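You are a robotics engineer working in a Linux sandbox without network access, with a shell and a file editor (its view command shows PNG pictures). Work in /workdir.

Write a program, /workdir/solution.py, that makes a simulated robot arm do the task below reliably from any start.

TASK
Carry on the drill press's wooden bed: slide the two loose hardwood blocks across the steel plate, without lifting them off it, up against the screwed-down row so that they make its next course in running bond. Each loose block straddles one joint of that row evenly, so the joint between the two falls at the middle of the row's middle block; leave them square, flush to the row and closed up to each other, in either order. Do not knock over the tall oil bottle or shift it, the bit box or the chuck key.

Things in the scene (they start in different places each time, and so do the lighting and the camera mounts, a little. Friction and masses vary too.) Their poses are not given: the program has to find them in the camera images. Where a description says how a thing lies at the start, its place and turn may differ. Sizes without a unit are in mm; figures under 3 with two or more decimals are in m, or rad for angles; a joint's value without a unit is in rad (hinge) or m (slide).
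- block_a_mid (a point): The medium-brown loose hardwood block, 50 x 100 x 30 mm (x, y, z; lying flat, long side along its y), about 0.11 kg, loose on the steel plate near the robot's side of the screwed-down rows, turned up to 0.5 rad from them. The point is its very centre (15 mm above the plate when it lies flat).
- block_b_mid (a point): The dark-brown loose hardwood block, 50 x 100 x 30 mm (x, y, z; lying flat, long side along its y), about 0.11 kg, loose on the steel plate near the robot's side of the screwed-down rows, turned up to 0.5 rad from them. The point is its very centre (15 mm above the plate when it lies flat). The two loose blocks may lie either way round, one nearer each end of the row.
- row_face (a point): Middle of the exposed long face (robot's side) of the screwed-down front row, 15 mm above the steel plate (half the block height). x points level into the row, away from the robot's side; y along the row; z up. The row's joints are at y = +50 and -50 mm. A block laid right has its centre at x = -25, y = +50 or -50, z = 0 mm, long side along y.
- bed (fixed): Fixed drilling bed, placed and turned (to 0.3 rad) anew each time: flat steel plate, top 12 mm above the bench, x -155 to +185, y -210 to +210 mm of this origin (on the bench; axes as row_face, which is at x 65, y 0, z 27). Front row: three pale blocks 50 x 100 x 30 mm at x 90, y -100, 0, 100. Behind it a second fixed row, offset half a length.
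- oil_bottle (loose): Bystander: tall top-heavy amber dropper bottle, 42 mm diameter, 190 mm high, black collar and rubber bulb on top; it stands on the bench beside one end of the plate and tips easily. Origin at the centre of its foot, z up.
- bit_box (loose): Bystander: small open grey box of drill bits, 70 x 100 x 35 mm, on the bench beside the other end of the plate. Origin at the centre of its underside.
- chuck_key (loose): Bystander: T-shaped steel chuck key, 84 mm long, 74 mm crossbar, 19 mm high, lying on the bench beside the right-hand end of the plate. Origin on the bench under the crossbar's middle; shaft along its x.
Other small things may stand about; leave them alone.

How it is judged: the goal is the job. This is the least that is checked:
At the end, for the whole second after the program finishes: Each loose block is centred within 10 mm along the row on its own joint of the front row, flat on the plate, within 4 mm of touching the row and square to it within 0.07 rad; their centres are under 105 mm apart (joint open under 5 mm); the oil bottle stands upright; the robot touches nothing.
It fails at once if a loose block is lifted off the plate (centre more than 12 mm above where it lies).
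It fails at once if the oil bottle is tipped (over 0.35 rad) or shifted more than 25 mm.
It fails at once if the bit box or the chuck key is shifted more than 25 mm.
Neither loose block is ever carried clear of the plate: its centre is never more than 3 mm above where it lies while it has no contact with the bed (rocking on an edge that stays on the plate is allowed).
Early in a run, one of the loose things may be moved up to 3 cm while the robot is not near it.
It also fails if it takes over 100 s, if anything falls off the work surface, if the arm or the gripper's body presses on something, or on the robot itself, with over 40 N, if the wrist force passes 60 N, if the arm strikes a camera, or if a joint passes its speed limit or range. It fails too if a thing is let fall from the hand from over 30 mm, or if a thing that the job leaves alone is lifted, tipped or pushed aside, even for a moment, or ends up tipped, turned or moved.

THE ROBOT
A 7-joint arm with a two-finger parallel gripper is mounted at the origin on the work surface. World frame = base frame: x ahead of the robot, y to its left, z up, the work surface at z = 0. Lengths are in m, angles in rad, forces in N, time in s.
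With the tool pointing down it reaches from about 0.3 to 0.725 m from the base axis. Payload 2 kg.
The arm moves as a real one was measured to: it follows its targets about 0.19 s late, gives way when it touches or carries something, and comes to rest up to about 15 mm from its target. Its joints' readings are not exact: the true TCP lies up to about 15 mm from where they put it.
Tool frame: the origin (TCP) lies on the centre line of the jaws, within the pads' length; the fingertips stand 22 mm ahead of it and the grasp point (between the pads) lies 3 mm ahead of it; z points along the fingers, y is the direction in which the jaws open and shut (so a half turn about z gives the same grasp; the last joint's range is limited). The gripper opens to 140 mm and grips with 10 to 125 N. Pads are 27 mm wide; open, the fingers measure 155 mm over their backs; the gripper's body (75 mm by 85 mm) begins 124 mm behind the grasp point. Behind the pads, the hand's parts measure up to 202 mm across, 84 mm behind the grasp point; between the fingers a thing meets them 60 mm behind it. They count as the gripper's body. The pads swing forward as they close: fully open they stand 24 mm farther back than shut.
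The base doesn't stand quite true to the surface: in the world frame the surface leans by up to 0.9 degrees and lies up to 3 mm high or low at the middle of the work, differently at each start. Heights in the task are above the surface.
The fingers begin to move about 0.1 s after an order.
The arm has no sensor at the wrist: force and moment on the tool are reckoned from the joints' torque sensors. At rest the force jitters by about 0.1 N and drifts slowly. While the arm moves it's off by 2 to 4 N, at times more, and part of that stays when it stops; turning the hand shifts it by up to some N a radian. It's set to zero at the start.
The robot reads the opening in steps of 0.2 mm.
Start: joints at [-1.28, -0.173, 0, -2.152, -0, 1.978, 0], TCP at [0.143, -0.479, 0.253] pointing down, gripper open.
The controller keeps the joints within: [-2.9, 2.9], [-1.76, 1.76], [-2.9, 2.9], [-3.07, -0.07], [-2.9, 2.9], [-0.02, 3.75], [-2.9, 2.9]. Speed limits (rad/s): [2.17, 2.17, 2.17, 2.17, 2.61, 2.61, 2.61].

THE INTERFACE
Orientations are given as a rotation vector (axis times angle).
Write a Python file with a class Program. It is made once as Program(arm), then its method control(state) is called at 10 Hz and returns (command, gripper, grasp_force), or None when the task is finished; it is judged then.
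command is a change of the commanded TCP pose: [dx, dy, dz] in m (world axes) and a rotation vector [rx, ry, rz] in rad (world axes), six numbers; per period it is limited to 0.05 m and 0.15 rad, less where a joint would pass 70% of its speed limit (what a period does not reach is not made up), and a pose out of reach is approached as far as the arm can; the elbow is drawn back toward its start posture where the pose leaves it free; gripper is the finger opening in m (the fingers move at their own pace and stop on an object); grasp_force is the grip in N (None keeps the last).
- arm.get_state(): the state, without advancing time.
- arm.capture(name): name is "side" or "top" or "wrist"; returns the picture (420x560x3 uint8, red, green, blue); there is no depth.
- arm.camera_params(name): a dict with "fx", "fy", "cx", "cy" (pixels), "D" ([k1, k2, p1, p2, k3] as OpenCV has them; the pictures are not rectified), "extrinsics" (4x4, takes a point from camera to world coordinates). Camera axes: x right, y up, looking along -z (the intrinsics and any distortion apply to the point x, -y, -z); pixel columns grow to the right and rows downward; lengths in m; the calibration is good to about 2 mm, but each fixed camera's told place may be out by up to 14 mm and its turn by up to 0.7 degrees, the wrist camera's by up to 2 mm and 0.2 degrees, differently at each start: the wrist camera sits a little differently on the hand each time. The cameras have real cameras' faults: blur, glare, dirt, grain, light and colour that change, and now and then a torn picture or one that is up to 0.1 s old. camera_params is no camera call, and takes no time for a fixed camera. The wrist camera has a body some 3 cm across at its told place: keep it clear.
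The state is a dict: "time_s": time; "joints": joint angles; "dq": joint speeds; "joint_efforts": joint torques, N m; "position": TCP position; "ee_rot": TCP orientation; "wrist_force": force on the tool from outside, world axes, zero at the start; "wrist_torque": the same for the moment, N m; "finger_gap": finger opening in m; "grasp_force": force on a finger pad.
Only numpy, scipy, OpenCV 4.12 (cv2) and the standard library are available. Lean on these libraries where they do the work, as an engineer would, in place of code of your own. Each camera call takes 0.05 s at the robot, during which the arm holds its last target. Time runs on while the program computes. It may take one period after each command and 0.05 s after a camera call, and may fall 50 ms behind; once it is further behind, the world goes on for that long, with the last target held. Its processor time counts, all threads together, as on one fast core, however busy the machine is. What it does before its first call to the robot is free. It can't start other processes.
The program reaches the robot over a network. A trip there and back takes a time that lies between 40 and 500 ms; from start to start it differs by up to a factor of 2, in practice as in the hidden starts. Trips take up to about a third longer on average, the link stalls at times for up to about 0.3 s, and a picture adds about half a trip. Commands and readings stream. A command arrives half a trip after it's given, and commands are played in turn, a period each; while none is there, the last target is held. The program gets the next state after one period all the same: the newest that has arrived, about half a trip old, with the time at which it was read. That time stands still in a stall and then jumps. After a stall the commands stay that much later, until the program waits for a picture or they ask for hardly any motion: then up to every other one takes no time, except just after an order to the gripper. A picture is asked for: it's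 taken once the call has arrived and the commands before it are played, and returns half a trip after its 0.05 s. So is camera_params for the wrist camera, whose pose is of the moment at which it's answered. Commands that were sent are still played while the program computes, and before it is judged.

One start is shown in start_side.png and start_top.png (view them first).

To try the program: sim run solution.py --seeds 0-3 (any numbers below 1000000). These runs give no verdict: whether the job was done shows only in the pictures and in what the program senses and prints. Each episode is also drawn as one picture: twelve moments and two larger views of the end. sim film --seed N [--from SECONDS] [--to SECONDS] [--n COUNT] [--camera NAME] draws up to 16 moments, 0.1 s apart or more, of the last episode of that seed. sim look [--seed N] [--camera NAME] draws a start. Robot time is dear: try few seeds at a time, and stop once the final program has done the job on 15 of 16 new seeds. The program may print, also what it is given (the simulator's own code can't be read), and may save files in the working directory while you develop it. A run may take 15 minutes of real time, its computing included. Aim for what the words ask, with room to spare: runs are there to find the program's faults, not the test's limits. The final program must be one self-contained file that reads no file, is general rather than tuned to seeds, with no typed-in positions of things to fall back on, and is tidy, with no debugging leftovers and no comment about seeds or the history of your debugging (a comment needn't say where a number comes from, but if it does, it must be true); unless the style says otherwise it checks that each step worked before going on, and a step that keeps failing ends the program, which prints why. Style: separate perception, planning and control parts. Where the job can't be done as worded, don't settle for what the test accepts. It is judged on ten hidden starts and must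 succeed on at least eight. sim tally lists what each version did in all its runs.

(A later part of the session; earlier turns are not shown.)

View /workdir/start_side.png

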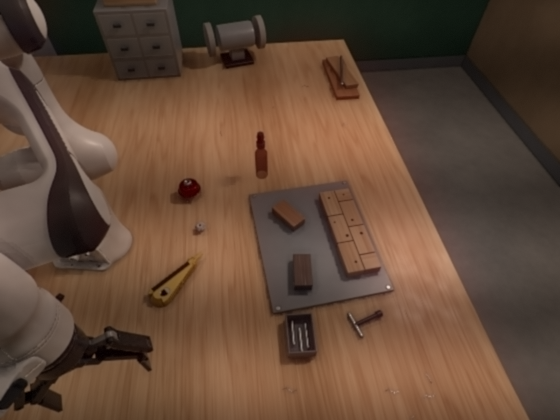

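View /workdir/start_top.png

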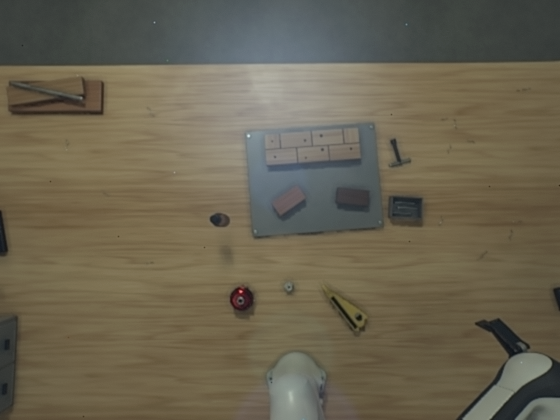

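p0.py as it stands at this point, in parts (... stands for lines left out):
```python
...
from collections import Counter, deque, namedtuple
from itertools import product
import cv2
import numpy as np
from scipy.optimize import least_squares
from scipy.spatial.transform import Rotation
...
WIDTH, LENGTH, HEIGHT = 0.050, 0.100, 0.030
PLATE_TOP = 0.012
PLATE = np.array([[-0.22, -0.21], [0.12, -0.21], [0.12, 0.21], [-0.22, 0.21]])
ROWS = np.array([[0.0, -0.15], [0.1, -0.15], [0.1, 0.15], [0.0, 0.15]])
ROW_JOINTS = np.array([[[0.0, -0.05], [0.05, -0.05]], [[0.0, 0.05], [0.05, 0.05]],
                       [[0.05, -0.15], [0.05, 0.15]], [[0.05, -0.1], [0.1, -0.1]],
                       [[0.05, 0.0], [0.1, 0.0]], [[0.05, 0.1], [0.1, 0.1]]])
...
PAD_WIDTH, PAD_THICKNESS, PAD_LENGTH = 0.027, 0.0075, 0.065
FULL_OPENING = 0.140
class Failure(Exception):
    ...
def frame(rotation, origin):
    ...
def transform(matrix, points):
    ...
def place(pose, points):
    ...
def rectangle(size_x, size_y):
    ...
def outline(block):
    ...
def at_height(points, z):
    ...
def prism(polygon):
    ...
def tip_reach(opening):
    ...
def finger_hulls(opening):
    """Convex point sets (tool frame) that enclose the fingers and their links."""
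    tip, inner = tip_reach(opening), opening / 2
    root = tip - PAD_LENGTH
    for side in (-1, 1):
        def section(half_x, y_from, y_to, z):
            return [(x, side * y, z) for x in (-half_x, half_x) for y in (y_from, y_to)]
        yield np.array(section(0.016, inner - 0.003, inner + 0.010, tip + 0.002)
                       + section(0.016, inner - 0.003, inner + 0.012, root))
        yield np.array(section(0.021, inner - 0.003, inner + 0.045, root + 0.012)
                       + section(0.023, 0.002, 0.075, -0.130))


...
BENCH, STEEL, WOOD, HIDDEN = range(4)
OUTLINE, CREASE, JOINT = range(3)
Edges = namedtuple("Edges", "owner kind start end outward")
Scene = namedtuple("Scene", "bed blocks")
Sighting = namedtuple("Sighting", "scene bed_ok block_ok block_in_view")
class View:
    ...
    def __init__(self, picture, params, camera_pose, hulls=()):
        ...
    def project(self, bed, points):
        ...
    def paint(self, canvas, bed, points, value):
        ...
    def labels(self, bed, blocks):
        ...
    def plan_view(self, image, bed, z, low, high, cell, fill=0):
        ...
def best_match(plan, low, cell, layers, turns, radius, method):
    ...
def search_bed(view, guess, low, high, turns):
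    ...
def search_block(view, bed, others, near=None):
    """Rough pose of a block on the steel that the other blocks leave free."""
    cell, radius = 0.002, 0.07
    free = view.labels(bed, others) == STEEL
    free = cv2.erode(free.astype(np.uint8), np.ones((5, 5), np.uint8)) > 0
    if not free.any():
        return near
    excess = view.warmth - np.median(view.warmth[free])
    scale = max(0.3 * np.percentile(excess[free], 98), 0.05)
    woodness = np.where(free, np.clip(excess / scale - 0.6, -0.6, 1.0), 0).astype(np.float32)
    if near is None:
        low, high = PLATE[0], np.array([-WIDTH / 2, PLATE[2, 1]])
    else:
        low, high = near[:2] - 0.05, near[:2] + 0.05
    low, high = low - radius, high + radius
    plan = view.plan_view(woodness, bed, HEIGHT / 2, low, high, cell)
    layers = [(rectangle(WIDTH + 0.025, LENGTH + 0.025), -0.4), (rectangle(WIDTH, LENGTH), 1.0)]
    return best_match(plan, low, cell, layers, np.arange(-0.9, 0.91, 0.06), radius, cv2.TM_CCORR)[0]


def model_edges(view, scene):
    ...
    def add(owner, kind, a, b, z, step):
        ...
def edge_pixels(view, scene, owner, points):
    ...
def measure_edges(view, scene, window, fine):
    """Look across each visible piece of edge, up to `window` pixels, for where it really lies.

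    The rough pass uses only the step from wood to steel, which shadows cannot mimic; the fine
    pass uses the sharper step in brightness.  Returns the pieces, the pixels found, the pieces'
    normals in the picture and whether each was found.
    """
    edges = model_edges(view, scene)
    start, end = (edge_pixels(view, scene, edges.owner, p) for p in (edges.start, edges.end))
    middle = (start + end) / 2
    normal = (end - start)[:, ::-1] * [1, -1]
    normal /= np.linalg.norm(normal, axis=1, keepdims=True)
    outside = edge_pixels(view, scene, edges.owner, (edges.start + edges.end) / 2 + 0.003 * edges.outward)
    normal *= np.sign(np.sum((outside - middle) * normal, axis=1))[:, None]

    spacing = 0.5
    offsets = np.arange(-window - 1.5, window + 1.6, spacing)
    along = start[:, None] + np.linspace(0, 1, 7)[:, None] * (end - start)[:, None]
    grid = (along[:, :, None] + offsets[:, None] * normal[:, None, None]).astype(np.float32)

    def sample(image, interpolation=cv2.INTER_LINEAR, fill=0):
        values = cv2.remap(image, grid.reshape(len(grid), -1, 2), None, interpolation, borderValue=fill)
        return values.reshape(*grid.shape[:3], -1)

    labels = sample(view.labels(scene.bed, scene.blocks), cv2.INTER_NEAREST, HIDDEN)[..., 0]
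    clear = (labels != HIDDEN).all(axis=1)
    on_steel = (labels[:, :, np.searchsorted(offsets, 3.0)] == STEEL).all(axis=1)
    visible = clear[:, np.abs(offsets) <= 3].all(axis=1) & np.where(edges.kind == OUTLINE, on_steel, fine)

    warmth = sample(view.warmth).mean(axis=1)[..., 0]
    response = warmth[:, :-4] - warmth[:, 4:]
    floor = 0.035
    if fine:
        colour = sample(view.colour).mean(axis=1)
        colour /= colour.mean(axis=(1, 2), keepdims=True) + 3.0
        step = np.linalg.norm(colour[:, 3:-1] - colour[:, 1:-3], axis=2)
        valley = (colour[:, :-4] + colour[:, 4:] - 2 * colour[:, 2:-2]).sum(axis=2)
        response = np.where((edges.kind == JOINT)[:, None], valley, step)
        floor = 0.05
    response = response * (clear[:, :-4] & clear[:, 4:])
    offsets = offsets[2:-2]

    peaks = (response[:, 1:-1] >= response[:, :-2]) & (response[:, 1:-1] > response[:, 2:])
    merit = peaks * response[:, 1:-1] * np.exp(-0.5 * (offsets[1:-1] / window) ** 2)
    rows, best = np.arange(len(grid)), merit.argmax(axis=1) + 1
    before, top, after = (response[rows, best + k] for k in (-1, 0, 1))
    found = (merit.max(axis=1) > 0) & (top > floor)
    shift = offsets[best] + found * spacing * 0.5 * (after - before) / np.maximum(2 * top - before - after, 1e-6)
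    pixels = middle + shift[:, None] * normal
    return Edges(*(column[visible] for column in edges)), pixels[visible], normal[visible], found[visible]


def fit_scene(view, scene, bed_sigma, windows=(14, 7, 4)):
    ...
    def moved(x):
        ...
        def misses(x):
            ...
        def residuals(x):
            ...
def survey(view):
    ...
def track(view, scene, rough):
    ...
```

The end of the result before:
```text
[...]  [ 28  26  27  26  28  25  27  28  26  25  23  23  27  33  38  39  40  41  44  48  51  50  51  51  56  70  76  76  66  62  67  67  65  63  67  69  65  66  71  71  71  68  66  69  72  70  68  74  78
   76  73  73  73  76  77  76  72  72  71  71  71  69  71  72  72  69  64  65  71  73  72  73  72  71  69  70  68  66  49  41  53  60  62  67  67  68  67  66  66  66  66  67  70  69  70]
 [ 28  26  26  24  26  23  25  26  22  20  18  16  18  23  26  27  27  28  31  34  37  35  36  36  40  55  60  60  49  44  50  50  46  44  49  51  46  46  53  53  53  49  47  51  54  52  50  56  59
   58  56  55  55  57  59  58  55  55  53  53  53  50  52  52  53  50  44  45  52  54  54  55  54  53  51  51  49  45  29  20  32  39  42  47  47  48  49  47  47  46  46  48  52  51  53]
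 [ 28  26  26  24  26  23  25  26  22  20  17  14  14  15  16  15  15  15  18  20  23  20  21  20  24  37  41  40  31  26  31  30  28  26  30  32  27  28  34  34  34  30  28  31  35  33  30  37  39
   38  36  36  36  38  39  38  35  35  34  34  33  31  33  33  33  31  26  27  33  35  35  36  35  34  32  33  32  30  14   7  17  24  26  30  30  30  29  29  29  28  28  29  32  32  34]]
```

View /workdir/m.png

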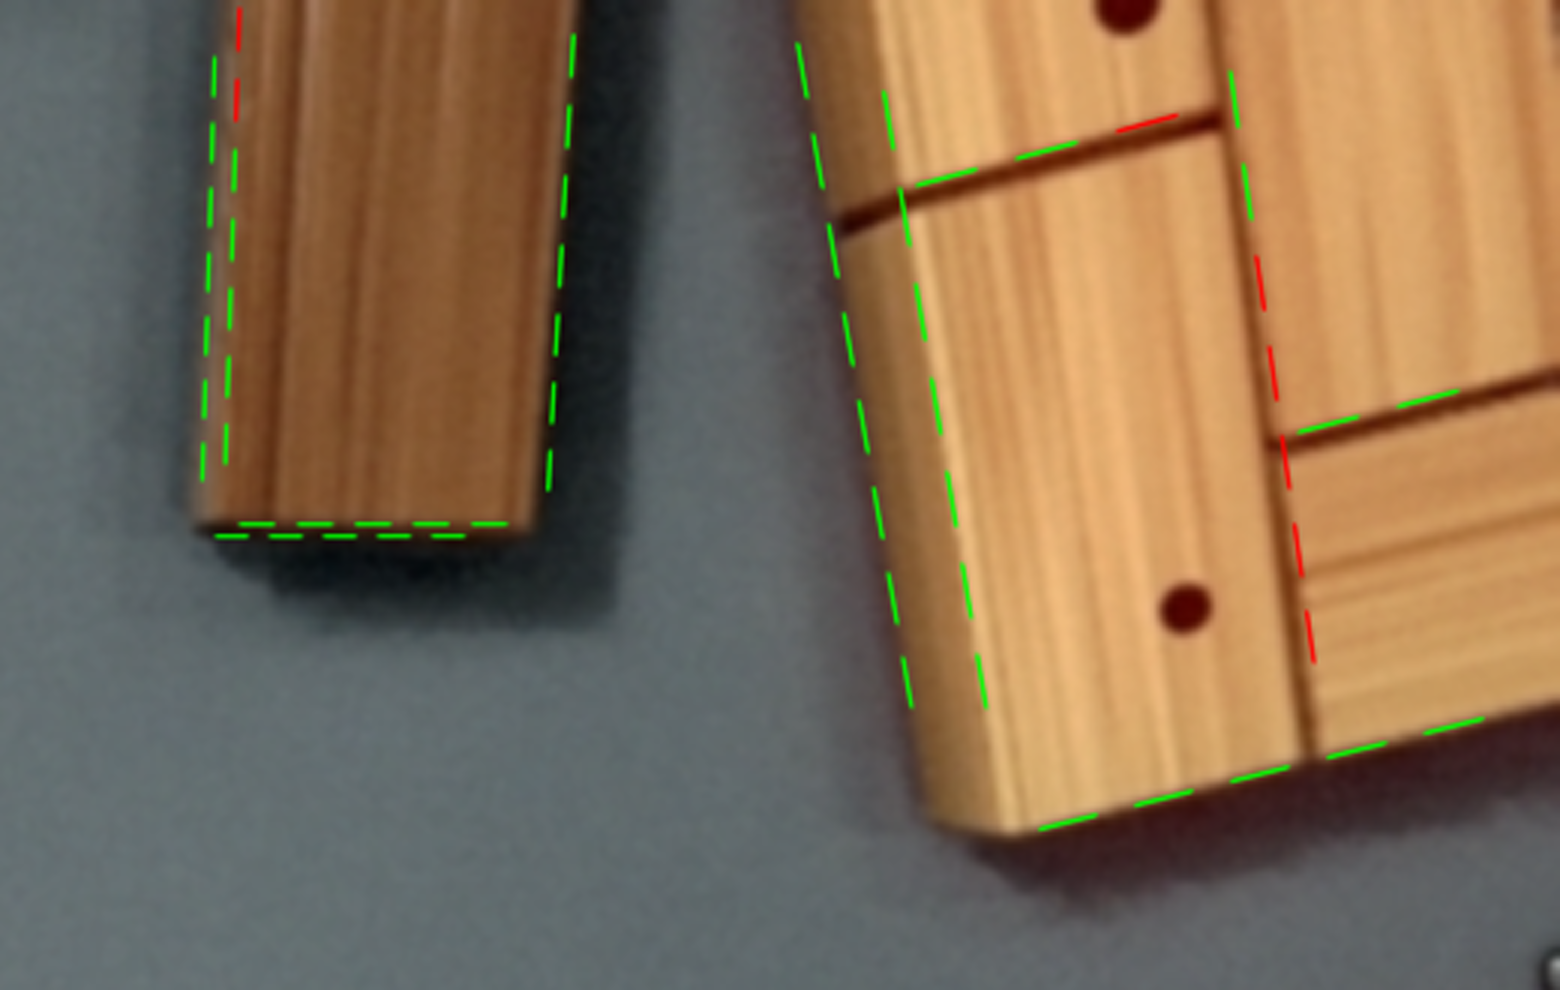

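```bash
cd /workdir; python3 - <<'E'
s=open('p0.py').read()
s=s.replace('''        yield np.array(section(0.021, inner - 0.003, inner + 0.045, root + 0.012)
                       + section(0.023, 0.002, 0.075, -0.130))''','''        yield np.array(section(0.016, inner + 0.002, inner + 0.045, root + 0.012)
                       + section(0.020, 0.012, 0.070, -0.125))''')
s=s.replace("np.where(edges.kind == OUTLINE, on_steel, fine)","np.choose(edges.kind, [on_steel, fine, True])")
a=s.index("    warmth = sample(view.warmth)"); b=s.index("    response = response * (clear")
s=s[:a]+'''    colour = sample(view.colour).mean(axis=1)
    colour /= colour.mean(axis=(1, 2), keepdims=True) + 3.0
    if fine:
        step = np.linalg.norm(colour[:, 4:-2] - colour[:, 2:-4], axis=2)
    else:
        warmth = sample(view.warmth).mean(axis=1)[..., 0]
        step = warmth[:, 1:-5] - warmth[:, 5:-1]
    valley = (colour[:, :-6] + colour[:, 6:] - 2 * colour[:, 3:-3]).mean(axis=2)
    response = np.where((edges.kind == JOINT)[:, None], valley, step)
'''+s[b:]
s=s.replace("    response = response * (clear[:, :-4] & clear[:, 4:])\n    offsets = offsets[2:-2]","    response *= clear[:, :-6] & clear[:, 6:]\n    offsets = offsets[3:-3]")
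s=s.replace("np.arange(-window - 1.5, window + 1.6, spacing)","np.arange(-window - 2.0, window + 2.1, spacing)").replace("(top > floor)","(top > 0.04)")
s=s.replace("np.arange(-0.9, 0.91, 0.06)","np.arange(-1.02, 1.03, 0.06)")
s+='''

# ------------------------------------------------------------------ planning

SIDES = (-1, 1)                 # which end of the row each block belongs to
STAGING_GAP = 0.021             # left between a gripped block and the row, for the far finger
GRIP_OPENINGS = (0.074, 0.062)  # the narrower is for tight places
END_PUSH_OPENING = 0.014
LANDING_GAP = 0.010             # between the fingers and a block they are about to push
HAND_LIMIT = 0.225              # the low hand keeps within this |y|: the bottle stands beyond
FLUSH_TOLERANCE, SQUARE_TOLERANCE = 0.0015, 0.025
JOINT_TOLERANCE, CENTRE_TOLERANCE = 0.0015, 0.0025

Slide = namedtuple("Slide", "block opening path")       # hand poses, the grip first
Push = namedtuple("Push", "block opening path against_row")


def separation(a, b):
    """Gap between two convex polygons along their best separating edge; negative if they overlap."""
    sides = np.vstack([np.roll(p, -1, axis=0) - p for p in (a, b)])
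    normals = sides[:, ::-1] * [1, -1] / np.linalg.norm(sides, axis=1, keepdims=True)
    pa, pb = a @ normals.T, b @ normals.T
    return np.maximum(pa.min(axis=0) - pb.max(axis=0), pb.min(axis=0) - pa.max(axis=0)).max()


def hand_clearance(hand, opening, obstacles):
    """Least room between the lowered fingers and the obstacles, or the links and the bystanders."""
    fingers = place(hand, rectangle(opening + 2 * PAD_THICKNESS, PAD_WIDTH))
    links = place(hand, rectangle(0.125 + 0.55 * opening, 0.040))
    body = place(hand, rectangle(0.085, 0.075))
    room = HAND_LIMIT - np.abs(np.vstack([links, body])[:, 1]).max()
    return min([room] + [separation(fingers, obstacle) for obstacle in obstacles])


def outward_error(blocks, i):
    return SIDES[i] * blocks[i][1] - LENGTH / 2


def row_gap(block):
    return -block[0] - WIDTH / 2


def is_flush(block):
    return row_gap(block) < FLUSH_TOLERANCE and abs(block[2]) < SQUARE_TOLERANCE


def is_staged(blocks, i):
    """Whether a push straight at the row brings the block near enough to its place."""
    block = blocks[i]
    return row_gap(block) < STAGING_GAP + 0.015 and abs(block[2]) < 0.15 and abs(outward_error(blocks, i)) < 0.012


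def goal_y(blocks, i, gap):
    """Where along the row block i should go: `gap` from its neighbour once that is laid."""
    if is_staged(blocks, 1 - i) and abs(outward_error(blocks, 1 - i)) < 0.005:
        return blocks[1 - i][1] + SIDES[i] * (LENGTH + gap)
    return SIDES[i] * LENGTH / 2


def plan_slide(blocks, i):
    """The best grip and path that stage block i, with a merit to compare plans by; None if no grip fits."""
    start, other = blocks[i], outline(blocks[1 - i])
    grips = []
    for opening, shift in product(GRIP_OPENINGS, (0.0, -0.012, 0.012, -0.024, 0.024)):
        room = hand_clearance(np.r_[place(start, [0.0, shift]), start[2]], opening, [ROWS, other])
        if room > 0.002:
            grips.append((min(room, 0.007) + 0.2 * opening - 0.08 * abs(shift), opening, shift))
    if not grips:
        return None
    grip_merit, opening, shift = max(grips)

    goal = np.array([-WIDTH / 2 - STAGING_GAP, goal_y(blocks, i, 0.001), 0.0])
    beside = goal + [0.0, SIDES[i] * 0.012, 0.0]
    detours = [[]] + [[np.array([x, y, turn])] for x, y, turn in product(
        (start[0], start[0] - 0.025, goal[0] - 0.03), (start[1], beside[1], beside[1] + SIDES[i] * 0.025),
        (start[2], 0.0))]
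    paths = []
    for detour in detours:
        path = np.array([start, *detour, beside, goal])
        sweep = np.vstack([np.linspace(a, b, 6)[1:] for a, b in zip(path[:-2], path[1:-1])])
        shapes = np.array([outline(pose) for pose in sweep])
        if shapes[..., 0].min() < min(PLATE[0, 0], outline(start)[:, 0].min()):
            continue
        room = min(-shapes[..., 0].max(), min(separation(shape, other) for shape in shapes))
        length = np.linalg.norm(np.diff(path, axis=0) * [1, 1, 0.1], axis=1).sum()
        paths.append((min(room, 0.008) - 0.02 * length - 0.0005 * len(detour), path))
    path_merit, path = max(paths, key=lambda entry: entry[0])
    hand_path = [np.r_[place(pose, [0.0, shift]), pose[2]] for pose in path]
    return grip_merit + path_merit, Slide(i, opening, hand_path)


def plan_push_home(blocks, i):
    """Push the middle of the block's long side with the back of the shut fingers."""
    block, reach = blocks[i], WIDTH / 2 + PAD_THICKNESS
    steer = np.clip(goal_y(blocks, i, -0.001) - block[1], -0.2 * row_gap(block) - 0.001, 0.2 * row_gap(block) + 0.001)
    landing = np.array([block[0] - reach - LANDING_GAP, block[1], 0.0])
    home = np.array([-WIDTH / 2 - reach, block[1] + steer, 0.0])
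    return Push(i, 0.0, [landing, landing + [LANDING_GAP, 0, 0], home], True)


def plan_push_along(blocks, i, slack):
    """Push the block's outer end with the edges of both fingers; `slack` is what such pushes fell short by."""
    other = outward_error(blocks, 1 - i)
    closes_joint = other < CENTRE_TOLERANCE
    goal = min(0.0, -other - 0.001) if closes_joint else 0.0
    reach, x = LENGTH / 2 + PAD_WIDTH / 2, min(blocks[i][0], -WIDTH / 2) - 0.001
    landing = np.array([x, blocks[i][1] + SIDES[i] * (reach + LANDING_GAP), 0.0])
    end = np.array([x, SIDES[i] * (LENGTH / 2 + goal + reach - slack), 0.0])
    return Push(i, END_PUSH_OPENING, [landing, end], False)


def next_step(blocks, slack):
    """The Slide or Push to do next; None when the course is laid."""
    def fits(push):
        return hand_clearance(push.path[0], push.opening, [ROWS, outline(blocks[1 - push.block])]) > 0.003

    unlaid = [i for i in range(2) if not is_flush(blocks[i])]
    pushes = {i: plan_push_home(blocks, i) for i in unlaid}
    pushes = {i: push for i, push in pushes.items() if fits(push)}
    for i in pushes:
        if is_staged(blocks, i):
            return pushes[i]
    slides = [plan for plan in (plan_slide(blocks, i) for i in unlaid if not is_staged(blocks, i)) if plan]
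    if slides:
        return max(slides, key=lambda plan: plan[0])[1]
    if pushes:
        return next(iter(pushes.values()))
    if unlaid:
        raise Failure("there is no room for the fingers beside a loose block")

    errors = [outward_error(blocks, i) for i in range(2)]
    if sum(errors) < JOINT_TOLERANCE and abs(errors[1] - errors[0]) / 2 < CENTRE_TOLERANCE:
        return None
    push = plan_push_along(blocks, int(np.argmax(errors)), slack)
    if not fits(push):
        raise Failure("the block's end cannot be reached without coming near the bystanders")
    return push


def heading(bed):
    return np.arctan2(bed[1, 0], bed[0, 0])


def choose_quarter_turn(scene):
    """Of the two hand turns that put the jaws across the blocks, one that keeps the last joint in range."""
    def last_joint(quarter):
        spots = transform(scene.bed, at_height(np.array(scene.blocks)[:, :2], 0.0))
        yaws = heading(scene.bed) + np.array(scene.blocks)[:, 2] + quarter
        return np.abs(np.arctan2(spots[:, 1], spots[:, 0]) - yaws).max()
    return min((-np.pi / 2, np.pi / 2), key=lambda quarter: max(last_joint(quarter), 2.5))


# ------------------------------------------------------------------- control

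PERIOD = 0.1
Pose = namedtuple("Pose", "position rotation")


class Obstructed(Exception):
    """A step went wrong in a way that a new look and a new try may mend."""


class Servo:
    """Streams smooth moves and trims out the soft arm's lasting error.

    Its moves are generators that yield one command per period.
    """

    TRIM_LIMIT = np.array([0.014] * 3 + [0.04] * 3)
    FORCE_LIMIT = 30.0

    def __init__(self, state):
        self.state = state
        self.wanted = self.sent = self.measured()
        self.opening, self.grip = FULL_OPENING, 40.0
        self.trim = np.zeros(6)
        self.lag = 6.0              # periods from a command to its showing in the state
        self.contact = None         # direction in which the hand is meant to be held up
        self.preload = None         # if set, the target is kept this far into that contact
        self.error = np.zeros(6)
        self.last_read = -1.0
        self.history = deque(maxlen=20)
        self.catch_up()

    def measured(self):
        return Pose(np.array(self.state["position"]), Rotation.from_rotvec(self.state["ee_rot"]))

    def force(self):
        return np.array(self.state["wrist_force"])

    def catch_up(self):
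        """Note that every command so far has been played."""
        self.history.extend([(self.wanted, self.trim)] * self.history.maxlen)

    def update_trim(self):
        """Disturbance observer: compare the state with what was wanted one lag ago."""
        now = self.measured()
        path = np.array([pose.position for pose, _ in self.history])
        if np.linalg.norm(path[1:12] - path[:11], axis=1)[2:].min() > 0.004:
            self.lag += 0.3 * (np.linalg.norm(path[:13] - now.position, axis=1).argmin() + 1 - self.lag)
        back = max(round(self.lag) - 1, 2)
        ages = np.linspace(back - 2, back + 2, 21)
        near = np.column_stack([np.interp(ages, np.arange(len(path)), column) for column in path.T])
        offset = near[np.linalg.norm(near - now.position, axis=1).argmin()] - now.position
        turns = [(self.history[age][0].rotation * now.rotation.inv()).as_rotvec() for age in range(back - 2, back + 3)]
        self.error = np.r_[offset, min(turns, key=np.linalg.norm)]
        change = 0.35 * (self.error + self.history[back + 1][1] - self.trim)
        if np.linalg.norm(path[back - 2] - path[back + 2]) > 0.05:
            change[:] = 0.0
        if self.contact is not None:
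            into = 0.0 if self.preload is None else 0.4 * (self.preload - (offset + self.trim[:3]) @ self.contact)
            change[:3] += (into - change[:3] @ self.contact) * self.contact
        self.trim = np.clip(self.trim + change, -self.TRIM_LIMIT, self.TRIM_LIMIT)

    def tick(self, trimming=True):
        if trimming and self.state["time_s"] > self.last_read:
            self.update_trim()
        self.last_read = self.state["time_s"]
        self.history.appendleft((self.wanted, self.trim))
        target = Pose(self.wanted.position + self.trim[:3], Rotation.from_rotvec(self.trim[3:]) * self.wanted.rotation)
        command = np.r_[target.position - self.sent.position, (target.rotation * self.sent.rotation.inv()).as_rotvec()]
        self.sent = target
        return command, self.opening, self.grip

    def hold(self, seconds, trimming=True):
        for _ in range(round(seconds / PERIOD)):
            yield self.tick(trimming)

    def move(self, poses, speed, turn_speed=0.8, guarded=True):
        """One smooth move through the poses, at the given mean speeds."""
        poses = [self.wanted, *poses]
        legs = [(a, b.position - a.position, (b.rotation * a.rotation.inv()).as_rotvec()) for a, b in zip(poses, poses[1:])]
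        times = np.cumsum([0] + [max(np.linalg.norm(shift) / speed, np.linalg.norm(turn) / turn_speed, 1e-3)
                                 for _, shift, turn in legs])
        for u in np.linspace(0, 1, max(3, int(np.ceil(times[-1] / PERIOD)) + 1) + 1)[1:]:
            progress = np.interp(u * u * (3 - 2 * u) * times[-1], times, np.arange(len(times)))
            leg = min(int(progress), len(legs) - 1)
            (start, shift, turn), part = legs[leg], progress - leg
            self.wanted = Pose(start.position + part * shift, Rotation.from_rotvec(part * turn) * start.rotation)
            if guarded and np.linalg.norm(self.force()) > self.FORCE_LIMIT:
                raise Obstructed("the hand met a large force")
            yield self.tick()

    def settle(self, tolerance, patience):
        """Wait for the arm to arrive, then up to `patience` s for it to be within the tolerance."""
        yield from self.hold(self.lag * PERIOD)
        for _ in range(round(patience / PERIOD)):
            if np.linalg.norm(self.free_error()) < tolerance:
                return
            yield self.tick()

    def free_error(self):
        error = self.wanted.position - self.measured().position
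        return error if self.contact is None else error - (error @ self.contact) * self.contact


class Program:
    """Looks, asks the planner for a step, does it, and looks again."""

    SURVEY_HEIGHT, INSPECT_HEIGHT, HOVER_HEIGHT, WORK_HEIGHT = 0.26, 0.11, 0.06, 0.011  # of the fingertips
    PRELOAD = 0.005     # the soft arm's target is kept this far below a gripped block, to hold it down
    OVERDRIVE = 0.007   # and goes this far past where a pushed block meets the row
    MAX_TRIES = 4
    LAST_START = 86.0   # no step is begun after this time (s)

    def __init__(self, arm):
        self.arm = arm
        self.servo = self.scene = self.hand_eye = self.quarter_turn = None
        self.job = self.run()

    def control(self, state):
        if self.servo is None:
            self.servo = Servo(state)
        self.servo.state = state
        return next(self.job, None)

    def run(self):
        try:
            yield from self.find_work()
            yield from self.lay_course()
        except (Failure, Obstructed) as reason:
            print(f"Stopped: {reason}.")
        if self.scene is not None:
            yield from self.withdraw()
        yield from self.servo.hold(0.3, trimming=False)

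    def pose(self, hand, height, opening):
        """TCP pose for a hand pose on the bed, with the fingertips at the given height."""
        bed = self.scene.bed
        rotation = Rotation.from_matrix(bed[:3, :3]) * Rotation.from_euler("ZX", [hand[2] + self.quarter_turn, np.pi])
        return Pose(transform(bed, [hand[0], hand[1], height + tip_reach(opening)]), rotation)

    def up(self):
        return self.scene.bed[:3, 2]

    # Looking.

    def find_work(self):
        top = self.arm.camera_params("top")
        for _ in range(self.MAX_TRIES):
            self.scene = survey(View(self.arm.capture("top"), top, np.asarray(top["extrinsics"])))
            if self.scene is not None:
                break
        else:
            raise Failure("the overhead camera does not find the bed")
        self.wrist = self.arm.camera_params("wrist")
        start = self.servo.measured()
        self.hand_eye = np.linalg.inv(frame(start.rotation, start.position)) @ self.wrist["extrinsics"]
        self.quarter_turn = choose_quarter_turn(self.scene)

        over = self.pose((-0.10, 0.0, 0.0), self.SURVEY_HEIGHT, FULL_OPENING)
        yaws = heading(start.rotation.as_matrix()), heading(self.scene.bed) + self.quarter_turn
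        halfway = Pose((start.position + over.position) / 2 + [0, 0, 0.025], Rotation.from_euler("ZX", [np.mean(yaws), np.pi]))
        yield from self.servo.move([halfway, over], 0.25)
        yield from self.look([], rough=True)

    def look(self, needed, rough=False):
        """Update the scene from the wrist camera; the bed and the `needed` blocks must be seen."""
        servo = self.servo
        yield from servo.hold(0.5, trimming=False)
        for attempt in range(self.MAX_TRIES):
            picture = self.arm.capture("wrist")
            servo.state = self.arm.get_state()
            servo.catch_up()
            now = servo.measured()
            tool = frame(now.rotation, now.position)
            hulls = [transform(tool, hull) for hull in finger_hulls(servo.state["finger_gap"])]
            sighting = track(View(picture, self.wrist, tool @ self.hand_eye, hulls), self.scene, rough or attempt > 1)
            if sighting.bed_ok and np.abs(servo.state["dq"]).max() < 0.05:
                self.scene = sighting.scene
                if all(sighting.block_ok[i] for i in needed):
                    return
            if attempt:
                servo.opening = FULL_OPENING
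                higher = self.pose((-0.06, 0.0, 0.15 * (-1) ** attempt), self.SURVEY_HEIGHT - 0.03 * (not rough), FULL_OPENING)
                yield from servo.move([higher], 0.15)
            yield from servo.hold(0.5 if attempt else 0.2, trimming=False)
        raise Failure("the wrist camera does not find the bed and the blocks")

    def look_for(self, step):
        """Take a close look at what the step is about; with no step, at the whole course."""
        servo = self.servo
        if isinstance(step, Slide):
            servo.opening = GRIP_OPENINGS[0] + 0.01
            yield from servo.move([self.pose(step.path[0], self.HOVER_HEIGHT, servo.opening)], 0.16)
            yield from self.look([step.block])
        else:
            servo.opening = FULL_OPENING
            yield from servo.move([self.pose((-0.035, 0.0, 0.0), self.INSPECT_HEIGHT, FULL_OPENING)], 0.14)
            yield from self.look([i for i in range(2) if step is None or i == step.block or is_staged(self.scene.blocks, i)])

    # Acting.

    def lay_course(self):
        tries, slack, aimed = Counter(), 0.0, None
        step = next_step(self.scene.blocks, slack)
        while True:
            yield from self.look_for(step)
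            blocks = self.scene.blocks
            if aimed is not None:
                i, y = aimed
                slack, aimed = np.clip(slack + 0.8 * SIDES[i] * (blocks[i][1] - y), -0.004, 0.004), None
            looked_for, step = step, next_step(blocks, slack)
            if step is None and not isinstance(looked_for, Slide):
                print("Course laid: " + self.report())
                return
            if self.servo.state["time_s"] > self.LAST_START:
                raise Failure("out of time, with " + self.report())
            if isinstance(looked_for, Slide) and isinstance(step, Slide) and step.block != looked_for.block:
                step = (plan_slide(blocks, looked_for.block) or (None, step))[1]
            if step is None or isinstance(step, Slide) != isinstance(looked_for, Slide):
                continue
            name = "slide" if isinstance(step, Slide) else "push home" if step.against_row else "push along"
            tries[name, step.block] += 1
            if tries[name, step.block] > self.MAX_TRIES:
                raise Failure(f"the step '{name}' keeps failing, with " + self.report())
            try:
                expected = yield from (self.slide(step) if name == "slide" else self.push(step))
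                blocks[step.block] = expected
                if name == "push along":
                    aimed = step.block, expected[1] + SIDES[step.block] * slack
            except Obstructed as reason:
                print(f"The step '{name}' was broken off: {reason}.")
            yield from self.withdraw()
            step = next_step(blocks, slack)

    def report(self):
        a, b = self.scene.blocks
        return (f"centres at y = {1e3 * a[1]:.1f} and {1e3 * b[1]:.1f} mm, {1e3 * row_gap(a):.1f} and "
                f"{1e3 * row_gap(b):.1f} mm from the row, turned {a[2]:.3f} and {b[2]:.3f} rad")

    def lower(self, hand, opening, tolerance, working_opening=None):
        """Bring the fingertips down beside a block."""
        servo = self.servo
        servo.opening = opening
        yield from servo.move([self.pose(hand, HEIGHT + 0.015, opening)], 0.13)
        yield from servo.settle(tolerance, 1.5)
        before = servo.force()
        yield from servo.move([self.pose(hand, self.WORK_HEIGHT, working_opening or opening)], 0.06)
        yield from servo.settle(0.003, 0.6)
        if (servo.force() - before) @ self.up() > 8.0 or servo.free_error() @ self.up() < -0.009:
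            raise Obstructed("the fingers came down on something")

    def slide(self, step):
        """Grip the block where it lies and slide it, held down on the plate; returns its expected pose."""
        servo, block = self.servo, self.scene.blocks[step.block]
        yield from self.lower(step.path[0], step.opening, 0.003, WIDTH)
        servo.opening = WIDTH - 0.015
        servo.contact, servo.preload = -self.up(), self.PRELOAD
        for _ in range(round(servo.lag) + 15):
            yield servo.tick()
            if servo.state["grasp_force"] > 10.0:
                break
        if servo.state["grasp_force"] <= 10.0 or abs(servo.state["finger_gap"] - WIDTH) > 0.006:
            raise Obstructed("the block is not squarely between the pads")
        poses = [self.pose(hand, self.WORK_HEIGHT, WIDTH) for hand in step.path[1:]]
        yield from servo.move(poses[:-1], 0.06, 0.4)
        yield from servo.move(poses[-1:], 0.015)
        yield from servo.settle(0.0012, 1.5)
        grip, end = step.path[0], step.path[-1]
        return np.r_[place(end, place((0, 0, -grip[2]), block[:2] - grip[:2])), 0.0]

    def push(self, step):
        """Push the block along the step's path and back away; returns its expected pose."""
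        servo, block = self.servo, self.scene.blocks[step.block]
        yield from self.lower(step.path[0], step.opening, 0.004)
        poses = [self.pose(hand, self.WORK_HEIGHT, step.opening) for hand in step.path]
        ahead = poses[1].position - poses[0].position
        ahead /= np.linalg.norm(ahead)
        end = poses[-1]
        if step.against_row:
            servo.contact = ahead
            pressed = Pose(end.position + self.OVERDRIVE * ahead - (servo.trim[:3] @ ahead) * ahead + 0.003 * ahead, end.rotation)
            yield from servo.move(poses[1:] + [pressed], 0.025)
            yield from servo.hold(0.5)
            expected = np.array([-WIDTH / 2, step.path[-1][1], 0.0])
        else:
            yield from servo.move([end], 0.012)
            yield from servo.settle(0.001, 1.5)
            expected = np.array([block[0], step.path[-1][1] - SIDES[step.block] * (LENGTH + PAD_WIDTH) / 2, 0.0])
        servo.contact = ahead
        yield from servo.move([Pose(end.position - 0.014 * ahead, end.rotation)], 0.05, guarded=False)
        yield from servo.hold(0.2)
        return expected

    def withdraw(self):
        """Let go, and raise the fingertips clear of the blocks."""
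        servo = self.servo
        if servo.preload is not None:
            servo.opening = GRIP_OPENINGS[1] + 0.002
            yield from servo.hold(0.4, trimming=False)
        position, rotation = servo.wanted
        rise = self.HOVER_HEIGHT + tip_reach(servo.opening) - (position - self.scene.bed[:3, 3]) @ self.up()
        servo.contact = servo.preload = None
        if rise > 0.005:
            servo.trim = servo.trim - (servo.trim[:3] @ self.up()) * np.r_[self.up(), 0, 0, 0]
            yield from servo.move([Pose(position + rise * self.up(), rotation)], 0.10, guarded=False)
'''
open('solution.py','w').write(s)
E
cat > devtail.py <<'E'

import pickle as _pk, time as _tm
np.set_printoptions(precision=4,suppress=True,linewidth=200)
_P=Program; _REC=dict(views=[],log=[],top=None); _track=track; _survey=survey; _View=View
class View(_View):
    def __init__(s,*a): s.args=a; _View.__init__(s,*a)
def survey(v):
    _REC['top']=v.args; return _survey(v)
def track(v,sc,rough):
    g=_track(v,sc,rough); t=_REC['self'].servo.state['time_s']
    _REC['views'].append((v.args,tuple(sc),rough,t))
    print('  %.1f look'%t,int(g.bed_ok),np.array(g.block_ok,int),g.scene.bed[:3,3],Rotation.from_matrix(g.scene.bed[:3,:3]).as_rotvec().round(3),*[(b*1e3).round(1) for b in g.scene.blocks],'lag %.1f'%_REC['self'].servo.lag)
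    return g
class Program(_P):
    def control(s,st):
        _REC['self']=s
        r=_P.control(s,st); v=s.servo
        _REC['log'].append(dict(st=st,want=v.wanted.position,wr=v.wanted.rotation.as_rotvec(),trim=v.trim,bed=s.scene and s.scene.bed,op=v.opening,pre=v.preload,con=v.contact,lag=v.lag,ph=getattr(s,'ph','')))
        if r is None:
            ims=[s.arm.capture(n) for n in('top','side')]; _REC.pop('self'); _REC['end']=ims
            n='data/run_%d.pkl'%(_tm.time_ns()//1000%10**10+int(s.scene.bed[0,3]*1e5) if s.scene else 0); _pk.dump(_REC,open(n,'wb')); print(n)
        return r
    def slide(s,step):
        s.ph='slide'; print('%.1f slide'%s.servo.state['time_s'],step.block,step.opening,len(step.path),step.path[0],step.path[-1]); return (yield from _P.slide(s,step))
    def push(s,step):
        s.ph='push'; print('%.1f push'%s.servo.state['time_s'],step.block,step.against_row,step.path[0],step.path[-1]); return (yield from _P.push(s,step))
E
cat solution.py devtail.py > dev.py; sim run dev.py --seeds 1
```

```text
seed 1: ran (10.31 s, 0.27 s of it while the program computed)
  peaks (forces smoothed over 0.04 s; joint_speed as a share of its limit): {'wrist_N': 0.97, 'joint_speed': 0.31}
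  printed:
      4.2 look 1 [1 1] [0.5764 0.1866 0.0121] [-0.021  0.017  0.257] [ -73.4  -28.6 -250.4] [-131.3   86.3 -330.5] lag 4.9
      4.7 look 1 [1 1] [0.577  0.1861 0.0123] [-0.021  0.019  0.257] [ -73.9  -30.4 -250.4] [-131.5   86.3 -323.1] lag 4.9
      5.9 look 1 [1 1] [0.5781 0.1873 0.0114] [-0.024  0.014  0.257] [ -73.8  -28.6 -268.5] [-130.8   86.3 -341.2] lag 4.9
      7.2 look 1 [1 1] [0.5777 0.1868 0.0113] [-0.02   0.013  0.257] [ -73.7  -30.6 -268.9] [-130.5   85.9 -344.2] lag 4.9
    Stopped: the wrist camera does not find the bed and the blocks.
    data/run_7223386882.pkl
seed 1 drawn, picture: /workdir/pics/film_2_1.png
1 run
```

```bash
cd /workdir; cat > lg.py <<'E'
import pickle,sys,numpy as np
from scipy.spatial.transform import Rotation as R
np.set_printoptions(precision=1,suppress=True,linewidth=220,floatmode='fixed')
d=pickle.load(open(sys.argv[1],'rb'));a,b=map(float,sys.argv[2:4]);k=int(sys.argv[4]) if len(sys.argv)>4 else 1
f=lambda v:' '.join('%6.1f'%x for x in v)
for l in d['log'][::k]:
    st=l['st']
    if a<=st['time_s']<=b:
        B=l['bed'];Rb=B[:3,:3]
        print('%5.1f'%st['time_s'],'W',f((l['want']-B[:3,3])@Rb*1e3),'|M',f((st['position']-B[:3,3])@Rb*1e3),'|T',f(l['trim'][:3]@Rb*1e3),'|r',f((R.from_rotvec(st['ee_rot'])*R.from_rotvec(l['wr']).inv()).as_rotvec()@Rb*1e3),'|F',f(st['wrist_force']@Rb),'g%.0f %.0f dq%.3f'%(st['finger_gap']*1e3,st['grasp_force'],abs(st['dq']).max()))
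E
python3 lg.py data/run_7223386882.pkl 2.8 11
```

```text
  2.9 W -134.1  -38.9  259.6 |M -220.3 -122.0  264.0 |T   -2.6    2.2    2.7 |r  -36.5    4.5    6.8 |F   -0.2    0.2    0.4 g140 0 dq0.733
  3.0 W -122.4  -25.5  259.1 |M -201.5 -100.2  263.2 |T   -2.6    2.2    2.7 |r  -36.0    0.3    5.1 |F   -0.9    0.2    0.6 g140 0 dq0.690
  3.1 W -112.9  -14.7  258.6 |M -183.3  -78.4  262.1 |T   -2.6    2.2    2.7 |r  -27.9   -4.9    2.7 |F   -0.1    0.5    0.7 g140 0 dq0.640
  3.2 W -105.9   -6.7  258.3 |M -165.9  -57.3  261.2 |T   -2.6    2.2    2.7 |r  -20.2   -7.5    0.6 |F    0.4   -0.1    0.1 g140 0 dq0.611
  3.3 W -101.5   -1.7  258.1 |M -152.1  -41.5  260.7 |T   -2.6    2.2    2.7 |r  -17.7   -7.3   -0.5 |F    0.3   -0.1   -0.2 g140 0 dq0.570
  3.4 W -100.0    0.0  258.0 |M -141.0  -29.2  260.3 |T   -2.6    2.2    2.7 |r  -16.1   -6.4   -1.2 |F   -0.6    1.0    0.1 g140 0 dq0.515
  3.5 W -100.0    0.0  258.0 |M -130.0  -17.3  260.0 |T   -2.6    2.2    2.7 |r  -13.6   -5.0   -1.8 |F    0.5    0.4    0.5 g140 0 dq0.448
  3.6 W -100.0    0.0  258.0 |M -122.6   -9.4  259.7 |T   -2.6    2.2    2.7 |r  -11.1   -3.3   -2.0 |F    0.8    0.3   -0.7 g140 0 dq0.384
  3.7 W -100.0    0.0  258.0 |M -116.5   -2.9  258.9 |T   -2.6    2.2    2.7 |r   -8.6   -0.8   -1.6 |F    0.7    0.6   -0.6 g140 0 dq0.293
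  3.8 W -100.0    0.0  258.0 |M -113.0    0.9  258.2 |T   -2.6    2.2    2.7 |r   -5.4    2.0   -1.3 |F    0.5    1.3   -1.8 g140 0 dq0.252
  3.9 W -100.0    0.0  258.0 |M -111.6    1.8  257.9 |T   -2.6    2.2    2.7 |r   -2.6    4.2   -1.6 |F    0.3    1.1   -1.5 g140 0 dq0.258
  4.0 W -100.0    0.0  258.0 |M -111.0    1.6  258.0 |T   -2.6    2.2    2.7 |r   -0.3    5.8   -2.2 |F    0.2    0.8   -1.1 g140 0 dq0.255
  4.4 W -100.0    0.0  258.0 |M -111.0    2.3  258.0 |T   -2.6    2.2    2.7 |r    2.9    7.7   -2.1 |F   -0.0    1.3   -1.5 g140 0 dq0.053
  4.5 W  -93.8   -0.0  258.0 |M -111.0    2.5  257.8 |T    1.3    1.5    2.6 |r    3.3    8.1   21.4 |F   -0.2    1.0   -1.5 g140 0 dq0.013
  4.9 W  -80.0    0.0  258.0 |M -111.1    2.3  258.3 |T    3.8    1.0    2.6 |r    3.8    7.7   72.9 |F    0.0    1.2   -1.2 g140 0 dq0.056
  5.0 W  -66.3    0.0  258.0 |M -111.0    2.5  258.0 |T    5.5    0.5    2.6 |r    4.3    8.0  124.5 |F   -0.4    1.0   -1.4 g140 0 dq0.020
  5.1 W  -60.0    0.0  258.0 |M -109.0    1.6  258.4 |T    5.8    0.5    2.5 |r    0.8    5.4  140.1 |F   -1.3    1.1   -1.0 g140 0 dq0.221
  5.2 W  -60.0    0.0  258.0 |M -102.2    0.1  259.8 |T    5.8    0.5    2.5 |r   -6.4   -0.5  114.1 |F   -1.4    1.7    0.3 g140 0 dq0.503
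  5.2 W  -60.0    0.0  258.0 |M  -92.8   -0.9  261.3 |T    5.8    0.5    2.5 |r  -11.3   -5.6   81.4 |F   -1.4    1.7   -0.1 g140 0 dq0.615
  5.4 W  -60.0    0.0  258.0 |M  -79.5   -1.2  261.7 |T    5.8    0.5    2.5 |r  -10.9   -8.4   41.9 |F   -1.0    0.4    0.6 g140 0 dq0.442
  5.5 W  -60.0    0.0  258.0 |M  -68.7   -1.0  259.7 |T    5.8    0.5    2.5 |r   -3.5   -6.1   17.3 |F   -1.0   -0.1    0.5 g140 0 dq0.292
  5.6 W  -60.0    0.0  258.0 |M  -64.0   -0.9  257.3 |T    5.8    0.5    2.5 |r    2.5   -2.3    8.8 |F   -0.8   -0.3    0.6 g140 0 dq0.183
  5.7 W  -60.0    0.0  258.0 |M  -62.0   -0.5  256.1 |T    6.1    0.2    3.0 |r    5.5   -0.2  -25.7 |F   -1.8   -0.1    0.4 g140 0 dq0.184
  6.1 W  -60.0    0.0  258.0 |M  -60.7    1.8  257.2 |T    6.2   -0.3    3.1 |r    6.4   -2.4 -101.3 |F   -1.8   -0.4    0.0 g140 0 dq0.035
  6.2 W  -60.0    0.0  258.0 |M  -60.7    1.8  257.3 |T    6.3   -0.7    3.1 |r    6.4   -2.2 -190.1 |F   -1.8   -0.2    0.1 g140 0 dq0.019
  6.3 W  -60.0    0.0  258.0 |M  -60.6    1.3  257.4 |T    6.4   -0.7    3.1 |r    4.1   -2.7 -262.7 |F   -2.0    0.2   -0.1 g140 0 dq0.100
  6.3 W  -60.0    0.0  258.0 |M  -60.4    1.2  257.7 |T    6.3   -0.7    3.0 |r    1.5   -3.9 -273.3 |F   -2.2    0.5   -0.3 g140 0 dq0.365
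  6.4 W  -60.0    0.0  258.0 |M  -60.2    1.3  258.0 |T    6.3   -0.7    3.0 |r   -0.5   -4.9 -223.4 |F   -1.1    1.0   -0.2 g140 0 dq0.633
  6.5 W  -60.0    0.0  258.0 |M  -59.9    1.4  258.2 |T    6.3   -0.7    3.0 |r   -1.4   -5.4 -142.2 |F    0.6    0.7   -0.4 g140 0 dq0.671
  6.7 W  -60.0    0.0  258.0 |M  -59.7    1.2  258.1 |T    6.3   -0.7    3.0 |r   -0.8   -5.2  -81.3 |F    0.8    0.8   -0.3 g140 0 dq0.458
  6.8 W  -60.0    0.0  258.0 |M  -59.6    1.0  258.0 |T    6.3   -0.7    3.0 |r    0.1   -4.8  -50.0 |F    0.7    0.7    0.0 g140 0 dq0.199
  6.8 W  -60.0    0.0  258.0 |M  -59.6    0.8  257.9 |T    6.3   -0.7    3.0 |r    0.4   -4.6  -38.2 |F    0.8    1.1   -0.2 g140 0 dq0.128
  6.9 W  -60.0    0.0  258.0 |M  -59.5    0.8  257.9 |T    6.2   -1.1    3.0 |r    0.5   -4.5   -0.8 |F    1.2    1.2   -0.2 g140 0 dq0.125
  7.3 W  -60.0    0.0  258.0 |M  -59.6    1.3  257.9 |T    6.1   -1.4    3.1 |r    0.5   -4.5   79.0 |F    1.4    0.6    0.0 g140 0 dq0.043
  7.4 W  -60.0    0.0  258.0 |M  -59.6    1.4  257.9 |T    6.0   -1.7    3.1 |r    0.3   -4.5  168.0 |F    1.3    0.7    0.1 g140 0 dq0.016
  7.5 W  -60.0    0.0  258.0 |M  -59.5    1.1  257.9 |T    5.9   -1.7    3.1 |r    0.4   -4.5  241.8 |F    1.1    1.1    0.1 g140 0 dq0.062
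  7.6 W  -60.0    0.0  258.0 |M  -59.4   -0.1  257.9 |T    5.9   -1.3    3.1 |r    1.0   -4.6  250.9 |F    1.1    1.0    0.1 g140 0 dq0.382
  7.7 W  -60.0    0.0  258.0 |M  -59.1   -1.1  257.9 |T    5.9   -1.3    3.1 |r    1.8   -4.7  201.1 |F    1.2    0.4    0.2 g140 0 dq0.632
  7.8 W  -60.0    0.0  258.0 |M  -59.0   -1.4  257.9 |T    5.9   -1.3    3.1 |r    2.6   -4.5  136.7 |F    1.1    0.6    0.8 g140 0 dq0.735
  7.9 W  -60.0    0.0  258.0 |M  -58.9   -0.9  257.8 |T    5.9   -1.3    3.1 |r    3.5   -4.2   71.7 |F    0.4   -0.0    0.2 g140 0 dq0.477
  8.0 W  -60.0    0.0  258.0 |M  -59.0   -0.2  257.7 |T    5.9   -1.3    3.1 |r    3.9   -4.0   38.5 |F    0.7   -0.7    0.9 g140 0 dq0.198
  8.1 W  -60.0    0.0  258.0 |M  -59.0    0.2  257.7 |T    5.9   -1.3    3.1 |r    4.2   -3.9   26.1 |F    0.3   -0.7    0.9 g140 0 dq0.086
  8.2 W  -60.0    0.0  258.0 |M  -59.0    0.3  257.7 |T    5.9   -1.3    3.1 |r    4.4   -4.0   20.8 |F    0.5   -0.4    0.7 g140 0 dq0.083
  8.3 W  -60.0    0.0  258.0 |M  -59.0    0.2  257.8 |T    5.9   -1.3    3.1 |r    4.6   -4.0   18.9 |F    0.3   -0.5    0.5 g140 0 dq0.083
  8.4 W  -60.0    0.0  258.0 |M  -59.0    0.1  257.8 |T    5.9   -1.3    3.1 |r    4.9   -4.0   17.5 |F    0.3   -0.7    0.8 g140 0 dq0.079
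  8.5 W  -60.0    0.0  258.0 |M  -59.0    0.1  257.7 |T    5.9   -1.3    3.1 |r    5.0   -3.9   17.1 |F    0.4   -0.5    0.7 g140 0 dq0.077
```

```bash
cd /workdir; sed -i 's/if sighting.bed_ok and np.abs(servo.state\["dq"\]).max() < 0.05:/if sighting.bed_ok:/' solution.py; cat solution.py devtail.py > dev.py; sim run dev.py --seeds 1
```

```text
seed 1: ran (42.64 s, 0.61 s of it while the program computed)
  peaks (forces smoothed over 0.04 s; joint_speed as a share of its limit): {'wrist_N': 7.62, 'joint_speed': 0.31}
  printed:
      4.3 look 1 [1 1] [0.5764 0.1867 0.0118] [-0.02   0.019  0.257] [ -73.4  -30.7 -265.5] [-131.2   86.  -340.5] lag 4.9
      6.5 look 1 [1 1] [0.5764 0.1937 0.0072] [-0.018  0.025  0.267] [ -75.7  -29.9 -283.1] [-131.5   87.8 -332.8] lag 4.5
    6.5 slide 0 0.074 3 [-0.0757 -0.0299 -0.2831] [-0.046 -0.05   0.   ]
      14.9 look 1 [1 1] [0.5763 0.1927 0.0089] [-0.019  0.025  0.265] [-45.2 -50.7   7.1] [-131.    85.8 -340.8] lag 4.5
    14.9 push 0 True [-0.0877 -0.0507  0.    ] [-0.0575 -0.05    0.    ]
      23.1 look 1 [0 1] [0.578  0.1951 0.0118] [-0.02   0.024  0.27 ] [-25. -50.   0.] [-133.1   83.8 -341.6] lag 4.5
    23.1 slide 1 0.074 3 [-0.1331  0.0838 -0.3416] [-0.046  0.051  0.   ]
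      32.5 look 1 [1 1] [0.5765 0.1922 0.0096] [-0.023  0.022  0.265] [-25.8 -50.5  -1.6] [-44.6  52.7  10.4] lag 4.9
    32.5 push 1 True [-0.0871  0.0527  0.    ] [-0.0575  0.0485  0.    ]
      40.4 look 1 [1 1] [0.5762 0.1924 0.0092] [-0.024  0.021  0.264] [-25.2 -50.6 -15.3] [-25.7  50.5  -6.4] lag 4.9
    Course laid: centres at y = -50.6 and 50.5 mm, 0.2 and 0.7 mm from the row, turned -0.015 and -0.006 rad
    data/run_7271847293.pkl
seed 1 drawn, picture: /workdir/pics/film_3_1.png
1 run
```

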